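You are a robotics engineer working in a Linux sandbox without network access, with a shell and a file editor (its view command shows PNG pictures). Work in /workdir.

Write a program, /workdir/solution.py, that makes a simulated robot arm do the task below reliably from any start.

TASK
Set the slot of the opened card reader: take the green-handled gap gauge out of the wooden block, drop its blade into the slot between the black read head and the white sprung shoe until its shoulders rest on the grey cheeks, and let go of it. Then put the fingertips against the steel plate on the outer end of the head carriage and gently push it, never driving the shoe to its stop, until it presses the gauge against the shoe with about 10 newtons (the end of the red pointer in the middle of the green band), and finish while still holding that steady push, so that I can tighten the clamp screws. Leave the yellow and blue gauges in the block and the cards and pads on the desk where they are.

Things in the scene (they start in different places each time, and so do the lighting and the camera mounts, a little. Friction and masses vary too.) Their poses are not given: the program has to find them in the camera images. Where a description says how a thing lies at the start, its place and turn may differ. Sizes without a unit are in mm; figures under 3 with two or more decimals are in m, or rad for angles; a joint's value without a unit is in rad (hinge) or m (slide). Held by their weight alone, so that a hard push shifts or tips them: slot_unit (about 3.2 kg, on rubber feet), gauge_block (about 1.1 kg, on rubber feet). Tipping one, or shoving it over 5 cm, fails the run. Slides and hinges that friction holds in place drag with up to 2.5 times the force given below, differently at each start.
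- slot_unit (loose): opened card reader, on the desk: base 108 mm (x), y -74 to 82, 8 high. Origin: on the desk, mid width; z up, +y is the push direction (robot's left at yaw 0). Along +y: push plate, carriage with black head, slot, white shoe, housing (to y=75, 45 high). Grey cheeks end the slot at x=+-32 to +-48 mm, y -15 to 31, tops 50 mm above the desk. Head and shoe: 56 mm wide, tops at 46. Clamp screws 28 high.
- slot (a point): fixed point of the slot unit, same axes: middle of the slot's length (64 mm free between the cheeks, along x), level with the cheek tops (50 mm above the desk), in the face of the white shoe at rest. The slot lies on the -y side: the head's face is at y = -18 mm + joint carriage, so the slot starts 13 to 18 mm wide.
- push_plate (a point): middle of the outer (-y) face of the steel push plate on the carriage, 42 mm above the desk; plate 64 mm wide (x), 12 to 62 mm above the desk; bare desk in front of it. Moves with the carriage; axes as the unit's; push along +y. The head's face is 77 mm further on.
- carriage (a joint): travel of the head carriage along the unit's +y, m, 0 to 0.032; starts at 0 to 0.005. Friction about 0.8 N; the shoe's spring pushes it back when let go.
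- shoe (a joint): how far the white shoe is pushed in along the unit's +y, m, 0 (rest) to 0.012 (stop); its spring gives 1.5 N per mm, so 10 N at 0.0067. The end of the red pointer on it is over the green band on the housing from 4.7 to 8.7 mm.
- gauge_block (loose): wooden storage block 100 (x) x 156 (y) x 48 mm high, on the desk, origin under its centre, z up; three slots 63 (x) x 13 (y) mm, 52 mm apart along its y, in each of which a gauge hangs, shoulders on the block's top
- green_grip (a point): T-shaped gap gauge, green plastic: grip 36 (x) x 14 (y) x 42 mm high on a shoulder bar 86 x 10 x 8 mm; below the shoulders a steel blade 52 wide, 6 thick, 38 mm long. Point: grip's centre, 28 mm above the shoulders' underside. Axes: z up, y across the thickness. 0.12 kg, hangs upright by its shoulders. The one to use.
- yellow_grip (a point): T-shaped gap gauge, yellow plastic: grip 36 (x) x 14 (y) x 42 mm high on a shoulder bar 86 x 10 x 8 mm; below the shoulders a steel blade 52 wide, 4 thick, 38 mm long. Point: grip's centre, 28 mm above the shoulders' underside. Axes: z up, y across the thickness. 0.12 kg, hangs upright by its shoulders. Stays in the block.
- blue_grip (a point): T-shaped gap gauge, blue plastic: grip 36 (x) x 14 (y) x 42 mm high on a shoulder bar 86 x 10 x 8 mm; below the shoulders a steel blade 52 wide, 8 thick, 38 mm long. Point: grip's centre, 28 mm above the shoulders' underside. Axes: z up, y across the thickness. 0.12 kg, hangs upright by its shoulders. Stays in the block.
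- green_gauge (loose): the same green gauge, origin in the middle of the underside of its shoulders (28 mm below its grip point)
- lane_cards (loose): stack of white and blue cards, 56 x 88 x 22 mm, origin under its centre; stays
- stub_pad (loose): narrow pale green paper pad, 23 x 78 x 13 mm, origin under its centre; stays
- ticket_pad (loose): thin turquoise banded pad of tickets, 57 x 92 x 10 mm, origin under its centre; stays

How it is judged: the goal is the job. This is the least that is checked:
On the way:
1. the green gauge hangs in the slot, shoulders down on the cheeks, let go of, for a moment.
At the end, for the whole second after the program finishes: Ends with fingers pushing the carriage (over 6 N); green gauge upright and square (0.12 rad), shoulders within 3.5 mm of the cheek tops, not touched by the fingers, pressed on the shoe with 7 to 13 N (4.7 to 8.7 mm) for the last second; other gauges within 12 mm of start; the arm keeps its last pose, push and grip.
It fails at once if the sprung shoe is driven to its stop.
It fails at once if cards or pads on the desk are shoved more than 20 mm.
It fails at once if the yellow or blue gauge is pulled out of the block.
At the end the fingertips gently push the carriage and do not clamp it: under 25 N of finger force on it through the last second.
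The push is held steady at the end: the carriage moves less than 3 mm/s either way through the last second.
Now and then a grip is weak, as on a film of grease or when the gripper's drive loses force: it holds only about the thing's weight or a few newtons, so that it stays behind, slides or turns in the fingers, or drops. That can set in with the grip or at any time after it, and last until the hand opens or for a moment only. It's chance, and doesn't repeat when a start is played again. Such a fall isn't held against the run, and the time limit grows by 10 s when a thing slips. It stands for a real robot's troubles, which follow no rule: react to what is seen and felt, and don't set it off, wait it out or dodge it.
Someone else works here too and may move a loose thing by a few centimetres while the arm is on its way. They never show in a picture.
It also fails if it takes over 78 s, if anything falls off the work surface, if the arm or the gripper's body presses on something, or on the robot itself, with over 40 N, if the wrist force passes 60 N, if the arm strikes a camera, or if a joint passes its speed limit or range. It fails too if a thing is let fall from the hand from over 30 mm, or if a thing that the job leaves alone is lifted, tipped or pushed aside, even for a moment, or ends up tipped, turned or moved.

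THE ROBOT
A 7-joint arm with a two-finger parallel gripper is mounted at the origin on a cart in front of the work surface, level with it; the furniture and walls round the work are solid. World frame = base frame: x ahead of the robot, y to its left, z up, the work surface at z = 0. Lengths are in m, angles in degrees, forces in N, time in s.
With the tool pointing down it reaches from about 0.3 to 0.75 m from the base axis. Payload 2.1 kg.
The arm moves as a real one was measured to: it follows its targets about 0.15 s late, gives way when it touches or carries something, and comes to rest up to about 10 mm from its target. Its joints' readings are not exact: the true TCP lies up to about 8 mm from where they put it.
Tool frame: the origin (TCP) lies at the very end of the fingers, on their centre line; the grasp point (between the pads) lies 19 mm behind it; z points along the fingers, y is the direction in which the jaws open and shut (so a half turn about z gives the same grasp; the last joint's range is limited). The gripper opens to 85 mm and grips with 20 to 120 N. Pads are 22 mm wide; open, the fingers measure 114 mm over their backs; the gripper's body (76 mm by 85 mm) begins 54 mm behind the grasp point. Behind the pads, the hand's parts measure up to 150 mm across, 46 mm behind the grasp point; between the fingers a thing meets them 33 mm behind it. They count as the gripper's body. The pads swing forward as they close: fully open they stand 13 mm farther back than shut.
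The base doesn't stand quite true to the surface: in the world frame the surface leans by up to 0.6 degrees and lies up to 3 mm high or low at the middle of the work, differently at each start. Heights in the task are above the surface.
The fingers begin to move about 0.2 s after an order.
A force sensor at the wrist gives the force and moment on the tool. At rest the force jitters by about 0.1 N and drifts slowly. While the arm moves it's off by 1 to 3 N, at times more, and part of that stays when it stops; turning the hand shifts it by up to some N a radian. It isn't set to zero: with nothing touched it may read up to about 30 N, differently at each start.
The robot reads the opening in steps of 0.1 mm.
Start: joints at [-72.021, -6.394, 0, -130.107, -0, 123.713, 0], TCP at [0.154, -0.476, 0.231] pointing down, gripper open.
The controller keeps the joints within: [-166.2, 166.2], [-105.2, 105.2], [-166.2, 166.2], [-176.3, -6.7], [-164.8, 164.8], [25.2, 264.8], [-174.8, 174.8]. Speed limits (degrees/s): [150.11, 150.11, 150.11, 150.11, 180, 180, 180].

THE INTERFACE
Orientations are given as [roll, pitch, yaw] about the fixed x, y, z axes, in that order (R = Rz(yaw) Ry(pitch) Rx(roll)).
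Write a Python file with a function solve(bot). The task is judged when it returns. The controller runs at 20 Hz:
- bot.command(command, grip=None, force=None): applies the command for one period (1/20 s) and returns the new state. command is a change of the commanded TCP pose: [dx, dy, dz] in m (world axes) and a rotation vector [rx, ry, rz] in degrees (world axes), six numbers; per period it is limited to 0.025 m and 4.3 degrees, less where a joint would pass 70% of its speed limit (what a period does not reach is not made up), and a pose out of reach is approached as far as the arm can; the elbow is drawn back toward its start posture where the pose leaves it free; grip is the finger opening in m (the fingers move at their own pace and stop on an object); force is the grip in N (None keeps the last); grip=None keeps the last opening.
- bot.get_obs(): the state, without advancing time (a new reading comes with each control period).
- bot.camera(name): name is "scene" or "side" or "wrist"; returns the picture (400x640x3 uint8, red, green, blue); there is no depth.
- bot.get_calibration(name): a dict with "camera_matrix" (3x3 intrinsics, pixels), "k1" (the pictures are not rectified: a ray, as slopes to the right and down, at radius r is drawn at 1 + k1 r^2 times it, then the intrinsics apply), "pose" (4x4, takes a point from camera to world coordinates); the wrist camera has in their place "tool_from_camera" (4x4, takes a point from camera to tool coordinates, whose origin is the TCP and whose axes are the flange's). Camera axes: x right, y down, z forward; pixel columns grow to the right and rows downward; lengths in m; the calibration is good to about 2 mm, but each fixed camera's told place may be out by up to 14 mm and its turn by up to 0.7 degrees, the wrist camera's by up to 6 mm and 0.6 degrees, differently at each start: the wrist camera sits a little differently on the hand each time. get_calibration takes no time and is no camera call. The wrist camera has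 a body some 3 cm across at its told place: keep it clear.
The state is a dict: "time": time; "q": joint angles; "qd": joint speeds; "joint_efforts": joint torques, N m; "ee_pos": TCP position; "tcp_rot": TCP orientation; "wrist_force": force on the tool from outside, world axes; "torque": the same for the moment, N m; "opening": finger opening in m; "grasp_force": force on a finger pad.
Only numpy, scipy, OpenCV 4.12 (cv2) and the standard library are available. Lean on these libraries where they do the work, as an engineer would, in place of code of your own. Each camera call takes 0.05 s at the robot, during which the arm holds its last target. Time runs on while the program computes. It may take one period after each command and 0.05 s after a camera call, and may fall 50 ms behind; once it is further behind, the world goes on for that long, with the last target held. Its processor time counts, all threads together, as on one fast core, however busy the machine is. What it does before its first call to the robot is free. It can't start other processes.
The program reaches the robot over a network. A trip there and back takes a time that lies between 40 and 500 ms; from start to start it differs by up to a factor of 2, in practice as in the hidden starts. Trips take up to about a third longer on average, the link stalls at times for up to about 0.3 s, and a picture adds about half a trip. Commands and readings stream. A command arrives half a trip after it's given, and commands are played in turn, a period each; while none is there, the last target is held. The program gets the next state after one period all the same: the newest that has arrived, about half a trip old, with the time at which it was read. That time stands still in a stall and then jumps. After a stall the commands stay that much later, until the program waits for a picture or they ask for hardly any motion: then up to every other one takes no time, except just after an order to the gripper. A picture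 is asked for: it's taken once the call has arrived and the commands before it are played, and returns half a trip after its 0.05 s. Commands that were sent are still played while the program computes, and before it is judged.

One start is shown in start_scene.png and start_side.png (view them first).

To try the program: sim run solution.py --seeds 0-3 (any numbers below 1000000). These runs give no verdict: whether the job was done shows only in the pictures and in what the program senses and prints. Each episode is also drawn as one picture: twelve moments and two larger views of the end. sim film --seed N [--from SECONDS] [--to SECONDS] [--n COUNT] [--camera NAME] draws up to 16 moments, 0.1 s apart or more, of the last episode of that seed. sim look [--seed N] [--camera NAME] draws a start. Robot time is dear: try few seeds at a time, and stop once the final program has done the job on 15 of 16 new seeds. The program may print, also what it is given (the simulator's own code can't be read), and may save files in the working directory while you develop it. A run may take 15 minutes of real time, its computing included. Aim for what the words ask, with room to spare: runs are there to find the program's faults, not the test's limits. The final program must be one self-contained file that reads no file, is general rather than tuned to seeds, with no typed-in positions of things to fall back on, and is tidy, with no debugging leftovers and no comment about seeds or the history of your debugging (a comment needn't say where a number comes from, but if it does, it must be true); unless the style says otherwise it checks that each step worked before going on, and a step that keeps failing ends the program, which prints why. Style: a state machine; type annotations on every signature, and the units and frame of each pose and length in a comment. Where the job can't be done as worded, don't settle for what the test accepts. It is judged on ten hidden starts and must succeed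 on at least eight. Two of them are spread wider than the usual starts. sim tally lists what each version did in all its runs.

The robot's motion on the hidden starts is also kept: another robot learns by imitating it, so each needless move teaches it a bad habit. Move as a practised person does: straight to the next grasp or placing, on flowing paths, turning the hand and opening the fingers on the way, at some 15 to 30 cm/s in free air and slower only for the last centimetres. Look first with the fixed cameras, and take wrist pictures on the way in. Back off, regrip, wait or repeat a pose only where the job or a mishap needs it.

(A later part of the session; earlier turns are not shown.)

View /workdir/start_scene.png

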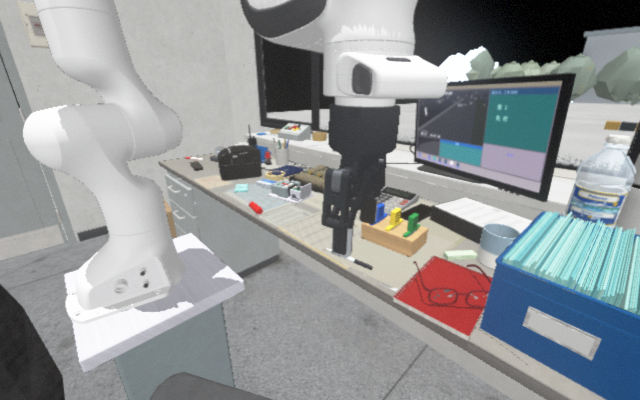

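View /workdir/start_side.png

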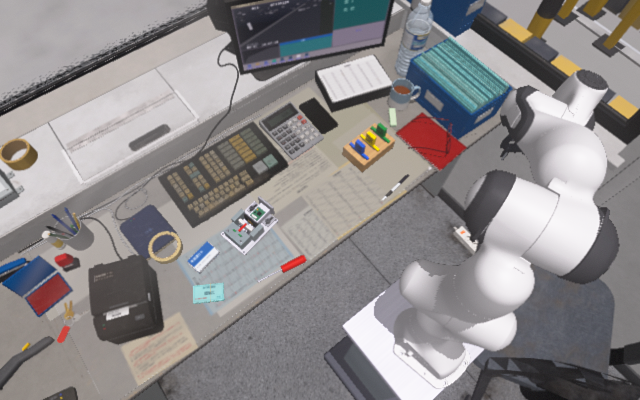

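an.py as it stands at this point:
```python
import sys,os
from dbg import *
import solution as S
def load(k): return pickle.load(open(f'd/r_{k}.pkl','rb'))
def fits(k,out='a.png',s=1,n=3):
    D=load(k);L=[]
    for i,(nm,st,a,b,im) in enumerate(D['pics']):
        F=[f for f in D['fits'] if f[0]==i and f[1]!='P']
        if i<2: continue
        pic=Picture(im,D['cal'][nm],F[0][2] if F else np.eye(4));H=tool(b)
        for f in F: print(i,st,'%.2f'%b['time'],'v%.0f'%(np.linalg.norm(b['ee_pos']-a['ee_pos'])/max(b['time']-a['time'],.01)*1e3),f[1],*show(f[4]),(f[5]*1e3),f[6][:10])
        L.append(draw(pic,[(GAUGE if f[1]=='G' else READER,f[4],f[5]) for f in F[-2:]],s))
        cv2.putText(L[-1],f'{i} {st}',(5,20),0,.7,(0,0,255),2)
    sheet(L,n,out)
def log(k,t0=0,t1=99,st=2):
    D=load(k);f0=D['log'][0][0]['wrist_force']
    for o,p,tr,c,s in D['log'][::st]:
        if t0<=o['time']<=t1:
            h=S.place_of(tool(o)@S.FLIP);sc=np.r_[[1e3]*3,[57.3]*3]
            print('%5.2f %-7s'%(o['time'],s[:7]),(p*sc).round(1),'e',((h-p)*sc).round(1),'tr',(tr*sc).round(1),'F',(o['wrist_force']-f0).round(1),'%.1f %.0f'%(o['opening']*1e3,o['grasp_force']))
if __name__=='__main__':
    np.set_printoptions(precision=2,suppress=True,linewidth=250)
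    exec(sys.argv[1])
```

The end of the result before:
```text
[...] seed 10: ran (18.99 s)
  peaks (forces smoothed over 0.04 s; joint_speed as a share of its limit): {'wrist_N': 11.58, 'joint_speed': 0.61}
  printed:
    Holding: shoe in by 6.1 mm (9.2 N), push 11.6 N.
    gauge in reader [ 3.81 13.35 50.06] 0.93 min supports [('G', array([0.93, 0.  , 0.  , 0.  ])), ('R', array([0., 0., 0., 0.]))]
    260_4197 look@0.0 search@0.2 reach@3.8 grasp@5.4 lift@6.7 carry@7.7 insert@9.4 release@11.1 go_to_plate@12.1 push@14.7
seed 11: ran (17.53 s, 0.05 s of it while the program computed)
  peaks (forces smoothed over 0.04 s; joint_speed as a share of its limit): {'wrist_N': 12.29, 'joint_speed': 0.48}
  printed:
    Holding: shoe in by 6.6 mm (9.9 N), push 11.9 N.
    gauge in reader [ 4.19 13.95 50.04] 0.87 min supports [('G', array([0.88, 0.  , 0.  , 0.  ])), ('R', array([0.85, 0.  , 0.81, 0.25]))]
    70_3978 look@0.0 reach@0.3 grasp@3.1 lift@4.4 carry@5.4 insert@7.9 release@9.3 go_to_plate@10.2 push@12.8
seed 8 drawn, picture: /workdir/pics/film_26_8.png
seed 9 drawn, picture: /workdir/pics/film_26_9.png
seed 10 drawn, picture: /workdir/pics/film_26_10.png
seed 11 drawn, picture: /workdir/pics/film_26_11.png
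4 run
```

```bash
cd /workdir; python3 an.py "
fits('292_3845','a.png');fits('70_3978','b.png');log('70_3978',7.5,11,2)
for k in ('260_4197',):
    D=load(k);p=Picture(D['pics'][0][4],D['cal']['side'],D['cal']['side']['pose']);print(show(spot_gauge_in_block(p)),show(spot_reader(p,np.radians(np.arange(-88,89,4)))))
    for c in ('green','yellow','blue','red'):print(c,[((q[:2]*1e3).round(),len(px)) for q,px in p.blobs(c,.06,(30,14000))])
    m=np.dstack([p.mask('blue'),p.mask('green')|p.mask('yellow'),p.mask('red')|p.mask('yellow')])
    cv2.imwrite('c.png',cv2.resize(np.hstack([p.image[80:320,150:470,::-1],m[80:320,150:470]]),None,fx=3,fy=3,interpolation=0))
"
```

View /workdir/a.png

View /workdir/c.png

```text
2 reach 2.63 v135 G [ 565.36 -109.58   48.  ] [0.   0.   8.24] [0. 0.] [0. 0. 0. 0.]
2 reach 2.63 v135 G [ 565.36 -109.58   48.  ] [0.   0.   8.24] [0. 0.] [0. 0. 0. 0.]
3 reach 3.35 v157 G [ 554.22 -140.12   46.25] [-0.11 -0.   -3.16] [0. 0.] [0.04 0.   0.   0.  ]
3 reach 3.35 v157 G [ 562.75 -146.03   46.67] [-8.57  4.33 -9.71] [0. 0.] [0.39 0.   0.   0.  ]
3 reach 3.35 v157 G [ 565.36 -109.58   48.  ] [0.   0.   8.24] [0. 0.] [0. 0. 0. 0.]
3 reach 3.35 v157 G [ 565.36 -109.58   48.  ] [0.   0.   8.24] [0. 0.] [0. 0. 0. 0.]
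4 search 4.03 v306 G [ 578.12 -139.27   51.26] [-0.81  0.05  1.55] [0. 0.] [0.87 0.   0.   0.  ]
4 search 4.03 v306 R [495.72  98.91  -0.24] [0.3  0.1  5.92] [2.95 0.  ] [0.04 0.   0.   0.28]
5 reach 4.38 v106 G [ 581.13 -142.87   45.86] [-0.54 -0.07  1.71] [0. 0.] [0.76 0.   0.   0.  ]
6 reach 5.15 v109 G [ 579.99 -139.09   51.98] [-0.66  0.04  1.86] [0. 0.] [0.98 0.   0.   0.  ]
7 lift 7.33 v141 G [ 581.96 -136.78  132.17] [-0.45 -0.78  1.53] [0. 0.] [0.99 0.   0.   0.  ]
7 lift 7.33 v141 G [ 581.94 -136.77  132.18] [-0.45 -0.77  1.52] [0. 0.] [0.99 0.   0.   0.  ]
8 carry 8.39 v184 G [506.45  61.92 148.21] [0.08 1.76 8.75] [0. 0.] [1. 0. 0. 0.]
8 carry 8.39 v184 G [506.48  61.97 148.41] [0.06 1.42 8.8 ] [0. 0.] [0.96 0.   0.   0.  ]
8 carry 8.39 v184 R [496.36  61.6    1.15] [-0.64  0.07 10.35] [3.47 0.  ] [0.98 1.   0.94 0.78]
9 carry 9.12 v107 G [491.68  67.19 119.12] [0.01 0.3  8.65] [0. 0.] [0.87 0.   0.   0.  ]
9 carry 9.12 v107 G [491.7   67.23 119.26] [-0.    0.02  8.67] [0. 0.] [0.85 0.   0.   0.  ]
9 carry 9.12 v107 R [496.16  63.97   1.04] [-0.36  0.08 10.65] [3.53 0.  ] [0.9  0.92 1.   0.69]
10 release 11.59 v142 G [496.58  66.7   52.91] [-0.48  0.04 11.38] [0. 0.] [0.89 0.   0.   0.  ]
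10 release 11.59 v142 R [494.66  65.06   2.13] [-0.29  0.02 10.64] [3.4 0. ] [0.87 1.   1.   0.77]
11 go_to_plate 13.32 v59 R [496.06  64.68   1.79] [-0.49 -0.04 10.74] [3.39 0.  ] [1.   0.   0.43 0.68]
11 go_to_plate 13.32 v59 R [496.02  64.36   1.25] [-0.79  0.15 10.71] [3.53 0.  ] [1.   0.   0.43 0.68]
12 push 17.24 v0 R [495.67  64.68   2.11] [-0.75  0.04 10.76] [19.53  0.  ] [0.98 0.   0.68 0.48]
12 push 17.24 v0 R [495.29  65.71   2.21] [-0.43  0.32 10.73] [18.64  0.  ] [0.98 0.   0.63 0.71]
2 reach 2.29 v148 G [ 531.1  -254.14   46.62] [-0.55 -0.08 31.84] [0. 0.] [1. 0. 0. 0.]
3 reach 3.06 v149 G [ 531.49 -253.8    48.97] [-0.64  0.12 32.02] [0. 0.] [0.98 0.   0.   0.  ]
4 lift 5.42 v150 G [ 536.48 -254.99  131.24] [-1.15 -0.85 31.12] [0. 0.] [1. 0. 0. 0.]
4 lift 5.42 v150 G [ 536.4  -255.05  130.87] [-0.97 -0.13 31.02] [0. 0.] [1. 0. 0. 0.]
5 carry 7.09 v138 G [501.11  90.05 147.92] [ -0.04   0.77 -15.87] [0. 0.] [0.88 0.   0.   0.  ]
5 carry 7.09 v138 G [501.28  90.06 148.04] [ -0.1    0.19 -15.71] [0. 0.] [0.88 0.   0.   0.  ]
5 carry 7.09 v138 R [497.34 122.9   -1.52] [  0.26  -1.35 -19.62] [-0.26  0.  ] [0.85 0.92 0.81 0.65]
6 carry 7.86 v111 G [494.41 125.05 119.09] [  0.63   1.14 -20.04] [0. 0.] [0.97 0.   0.   0.  ]
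6 carry 7.86 v111 G [494.46 125.09 119.47] [  0.51   0.54 -19.97] [0. 0.] [0.97 0.   0.   0.  ]
6 carry 7.86 v111 R [496.59 122.31  -2.1 ] [  0.09  -0.66 -19.42] [-0.01  0.  ] [0.89 1.   1.   0.76]
7 release 10.22 v138 G [497.67 122.9   48.55] [  0.25  -0.06 -19.38] [0. 0.] [0.94 0.   0.   0.  ]
7 release 10.22 v138 R [494.34 124.21  -0.34] [  0.3   -0.74 -19.36] [-0.25  0.  ] [0.89 1.   1.   0.7 ]
8 go_to_plate 11.98 v53 R [495.46 123.09  -1.96] [  0.03  -0.09 -19.2 ] [-0.  0.] [1.   0.   0.98 0.47]
8 go_to_plate 11.98 v53 R [495.58 123.12  -1.88] [  0.08  -0.22 -19.21] [-0.02  0.  ] [1.   0.   1.   0.55]
9 push 16.15 v0 R [494.37 123.04  -1.08] [ -0.6   -0.35 -19.04] [19.82  0.  ] [0.98 0.   1.   0.25]
9 push 16.15 v0 R [495.21 124.23  -0.51] [ -0.41  -0.97 -18.89] [18.6  0. ] [0.98 0.   0.96 0.7 ]
 7.59 carry   [496.9 123.4 131.2  -0.7   0.1 -19.6] e [-0.  -5.5 28.2  0.2  0.1 -0.5] tr [ 4.   1.6  3.2  0.4 -1.2 -1.1] F [ 0.1  0.3 -0.7] 13.2 55
 7.69 carry   [496.4 123.7 124.2  -0.7   0.1 -19.6] e [-1.4 -0.6 24.1  0.4  0.4 -0.4] tr [ 4.9  1.8  2.7  0.3 -1.2 -1. ] F [-0.   1.  -0.1] 13.2 55
 7.96 insert  [496.4 123.6 119.5  -0.7   0.1 -19.6] e [-0.9  1.7  4.6  0.6  0.7 -0.4] tr [ 5.4  1.3  2.4  0.1 -1.3 -0.9] F [ 0.2  0.5 -2. ] 13.2 55
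 8.06 insert  [496.4 123.3 115.6  -0.7   0.1 -19.5] e [-0.   1.5  7.6  0.6  0.6 -0.5] tr [ 5.6  0.9  2.5 -0.1 -1.4 -0.8] F [ 0.4 -0.3 -0.5] 13.2 55
 8.16 insert  [496.5 123.  112.   -0.7   0.1 -19.5] e [ 0.5  1.1 10.9  0.5  0.3 -0.4] tr [ 5.5  0.7  2.5 -0.3 -1.5 -0.6] F [ 0.9  0.1 -0.7] 13.2 55
 8.26 insert  [496.5 122.9 108.3  -0.7   0.1 -19.5] e [ 0.   0.6 12.6  0.2  0.1 -0.3] tr [ 5.3  0.6  2.  -0.4 -1.5 -0.6] F [ 0.4 -0.  -0.7] 13.2 55
 8.36 insert  [496.5 122.9 104.4  -0.7   0.1 -19.5] e [-0.8  0.2 12.8  0.  -0.  -0.2] tr [ 5.4  0.5  1.3 -0.4 -1.5 -0.5] F [ 0.2 -0.3 -0.8] 13.2 55
 8.46 insert  [496.5 122.9 100.6  -0.7   0.1 -19.5] e [-1.3 -0.1 11.8 -0.1 -0.  -0.1] tr [ 5.6  0.5  0.7 -0.4 -1.5 -0.5] F [ 0.2  0.1 -1. ] 13.2 55
 8.56 insert  [496.5 122.9  96.3  -0.7   0.1 -19.5] e [-1.2 -0.2 11.  -0.1 -0.  -0.1] tr [ 6.   0.6  0.3 -0.4 -1.5 -0.4] F [ 0.3 -0.3 -1. ] 13.2 55
 8.66 insert  [496.5 122.9  90.6  -0.7   0.1 -19.5] e [-0.6 -0.3 11.9 -0.   0.  -0. ] tr [ 6.3  0.6  0.1 -0.4 -1.5 -0.4] F [ 0.6  0.2 -0.6] 13.2 55
 8.76 insert  [496.5 122.9  84.   -0.7   0.1 -19.5] e [-0.  -0.3 14.1  0.   0.  -0. ] tr [ 6.4  0.7 -0.  -0.4 -1.5 -0.4] F [ 0.1  0.1 -0.8] 13.2 55
 8.86 insert  [496.5 122.9  78.2  -0.7   0.1 -19.5] e [ 0.3 -0.2 14.9  0.   0.  -0. ] tr [ 6.4  0.8 -0.1 -0.4 -1.5 -0.4] F [ 0.9 -0.2 -0.2] 13.2 55
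 8.96 insert  [496.5 122.9  74.7  -0.7   0.1 -19.5] e [ 0.1 -0.1 12.4 -0.   0.  -0. ] tr [ 6.3  0.8 -0.4 -0.4 -1.5 -0.4] F [-0.  -0.3 -0.8] 13.2 55
 9.06 insert  [496.5 122.9  71.7  -0.7   0.1 -19.5] e [-0.2 -0.   8.8 -0.   0.1 -0. ] tr [ 6.3  0.8 -0.8 -0.4 -1.6 -0.4] F [ 0.2 -0.2 -1. ] 13.2 55
 9.16 insert  [496.5 122.9  68.8  -0.7   0.1 -19.5] e [-0.1  0.2  6.2 -0.   0.1 -0. ] tr [ 6.3  0.8 -1.  -0.4 -1.6 -0.4] F [ 0.4 -0.3 -1.3] 13.2 55
 9.26 insert  [496.5 122.9  66.3  -0.7   0.1 -19.5] e [ 0.3  0.2  5.  -0.   0.  -0. ] tr [ 6.3  0.8 -1.  -0.4 -1.6 -0.4] F [-3.1  0.1  9.4] 13.2 57
 9.36 release [496.7 123.1  71.3  -0.7   0.1 -19.5] e [ 1.3  0.4 -0.   0.1 -0.3  0. ] tr [ 6.2  0.7 -1.  -0.4 -1.6 -0.4] F [-0.6  0.3  3.1] 13.2 56
 9.46 release [496.7 123.1  71.3  -0.7   0.1 -19.5] e [ 1.6  0.4 -0.   0.1 -0.4  0. ] tr [ 5.8  0.6 -1.  -0.4 -1.5 -0.4] F [-0.3  0.2  2.7] 13.2 56
 9.56 release [496.7 123.1  71.3  -0.7   0.1 -19.5] e [ 1.7  0.4 -0.   0.1 -0.4  0. ] tr [ 5.3  0.5 -1.  -0.4 -1.4 -0.4] F [ 0.3  0.1 -0. ] 15.6 0
 9.66 release [496.7 123.1  72.7  -0.7   0.1 -19.5] e [ 1.7 -0.1 -1.6 -0.  -0.4  0. ] tr [ 4.9  0.4 -1.  -0.4 -1.3 -0.4] F [ 0.4  0.1 -0.1] 30.2 0
 9.76 release [496.7 123.1  81.9  -0.7   0.1 -19.5] e [  1.7  -0.6 -10.9  -0.1  -0.4  -0. ] tr [ 4.5  0.5 -1.  -0.4 -1.2 -0.4] F [0.3 0.3 0.3] 32.1 0
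 9.86 release [496.7 123.1  95.4  -0.7   0.1 -19.5] e [  1.9  -0.8 -24.4  -0.1  -0.5  -0. ] tr [ 4.1  0.6 -0.9 -0.3 -1.1 -0.4] F [0.1 0.2 0. ] 32.1 0
 9.96 release [496.7 123.1 107.8  -0.7   0.1 -19.5] e [  4.2  -0.3 -34.5   0.   -0.7   0. ] tr [ 3.7  0.7 -0.9 -0.3 -1.  -0.4] F [ 0.   0.2 -0.7] 32.1 0
10.06 release [496.7 123.1 113.9  -0.7   0.1 -19.5] e [  9.    0.6 -31.8   0.3  -1.4   0. ] tr [ 2.3  0.7 -0.  -0.2 -0.8 -0.4] F [ 1.  -0.2 -0.1] 32.1 0
10.32 go_to_p [496.2 121.6 114.9  -0.7   0.2 -20.8] e [ 8.7  0.9 -1.2 -0.1 -1.8  1. ] tr [-0.4  1.   1.4 -0.1 -0.3 -0.4] F [ 0.7 -0.1  1.1] 32.1 0
10.42 go_to_p [494.6 117.6 115.8  -0.7   0.5 -24.4] e [ 8.4  4.9  0.3 -0.2 -1.9  4.5] tr [-2.3  1.4  1.1  0.1  0.1 -0.3] F [0.2 0.6 0.7] 32.1 0
10.52 go_to_p [492.3 111.6 116.4  -0.6   1.  -29.7] e [ 7.4 10.2 -1.8 -0.3 -1.7  9.3] tr [-3.6  1.8  0.7  0.2  0.4 -0.3] F [ 0.8  1.  -0.1] 29.5 0
10.62 go_to_p [489.4 104.2 116.9  -0.6   1.6 -36.3] e [ 7.4 14.2 -4.1 -0.3 -1.4 13.9] tr [-4.3  2.   0.9  0.4  0.5 -0.3] F [0.  0.6 0.1] 14.9 0
10.72 go_to_p [486.3  96.  117.3  -0.5   2.2 -43.6] e [ 8.6 16.4 -5.8 -0.3 -1.4 17.2] tr [-4.7  2.1  1.7  0.4  0.5 -0.3] F [ 0.2  0.5 -0.7] 0.8 0
10.82 go_to_p [483.1  87.7 117.5  -0.5   2.9 -51.1] e [10.2 17.4 -6.2 -0.3 -1.4 19.1] tr [-5.2  2.3  2.9  0.4  0.5 -0.3] F [ 0.1  0.7 -0.3] 0.0 0
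10.92 go_to_p [480.   79.7 117.6  -0.4   3.5 -58.2] e [10.8 17.3 -5.2 -0.3 -1.5 19.6] tr [-6.   2.6  4.2  0.5  0.4 -0.3] F [ 0.3  0.  -0.9] 0.0 0
(array([ 550.74, -205.92,   48.  ]), array([ 0.  ,  0.  , 34.54])) None
green [(array([ 594., -666.]), 17), (array([ 548., -665.]), 6), (array([ 474., -663.]), 36), (array([ 555., -211.]), 145), (array([417., 439.]), 6)]
yellow [(array([ 526., -168.]), 156)]
blue [(array([ 609., -548.]), 10), (array([ 595., -268.]), 39), (array([ 596., -230.]), 16), (array([ 558., -254.]), 26), (array([539., 425.]), 220)]
red [(array([ 772., -146.]), 10), (array([ 750., -145.]), 9), (array([518.,  55.]), 20), (array([362., 189.]), 193)]
```

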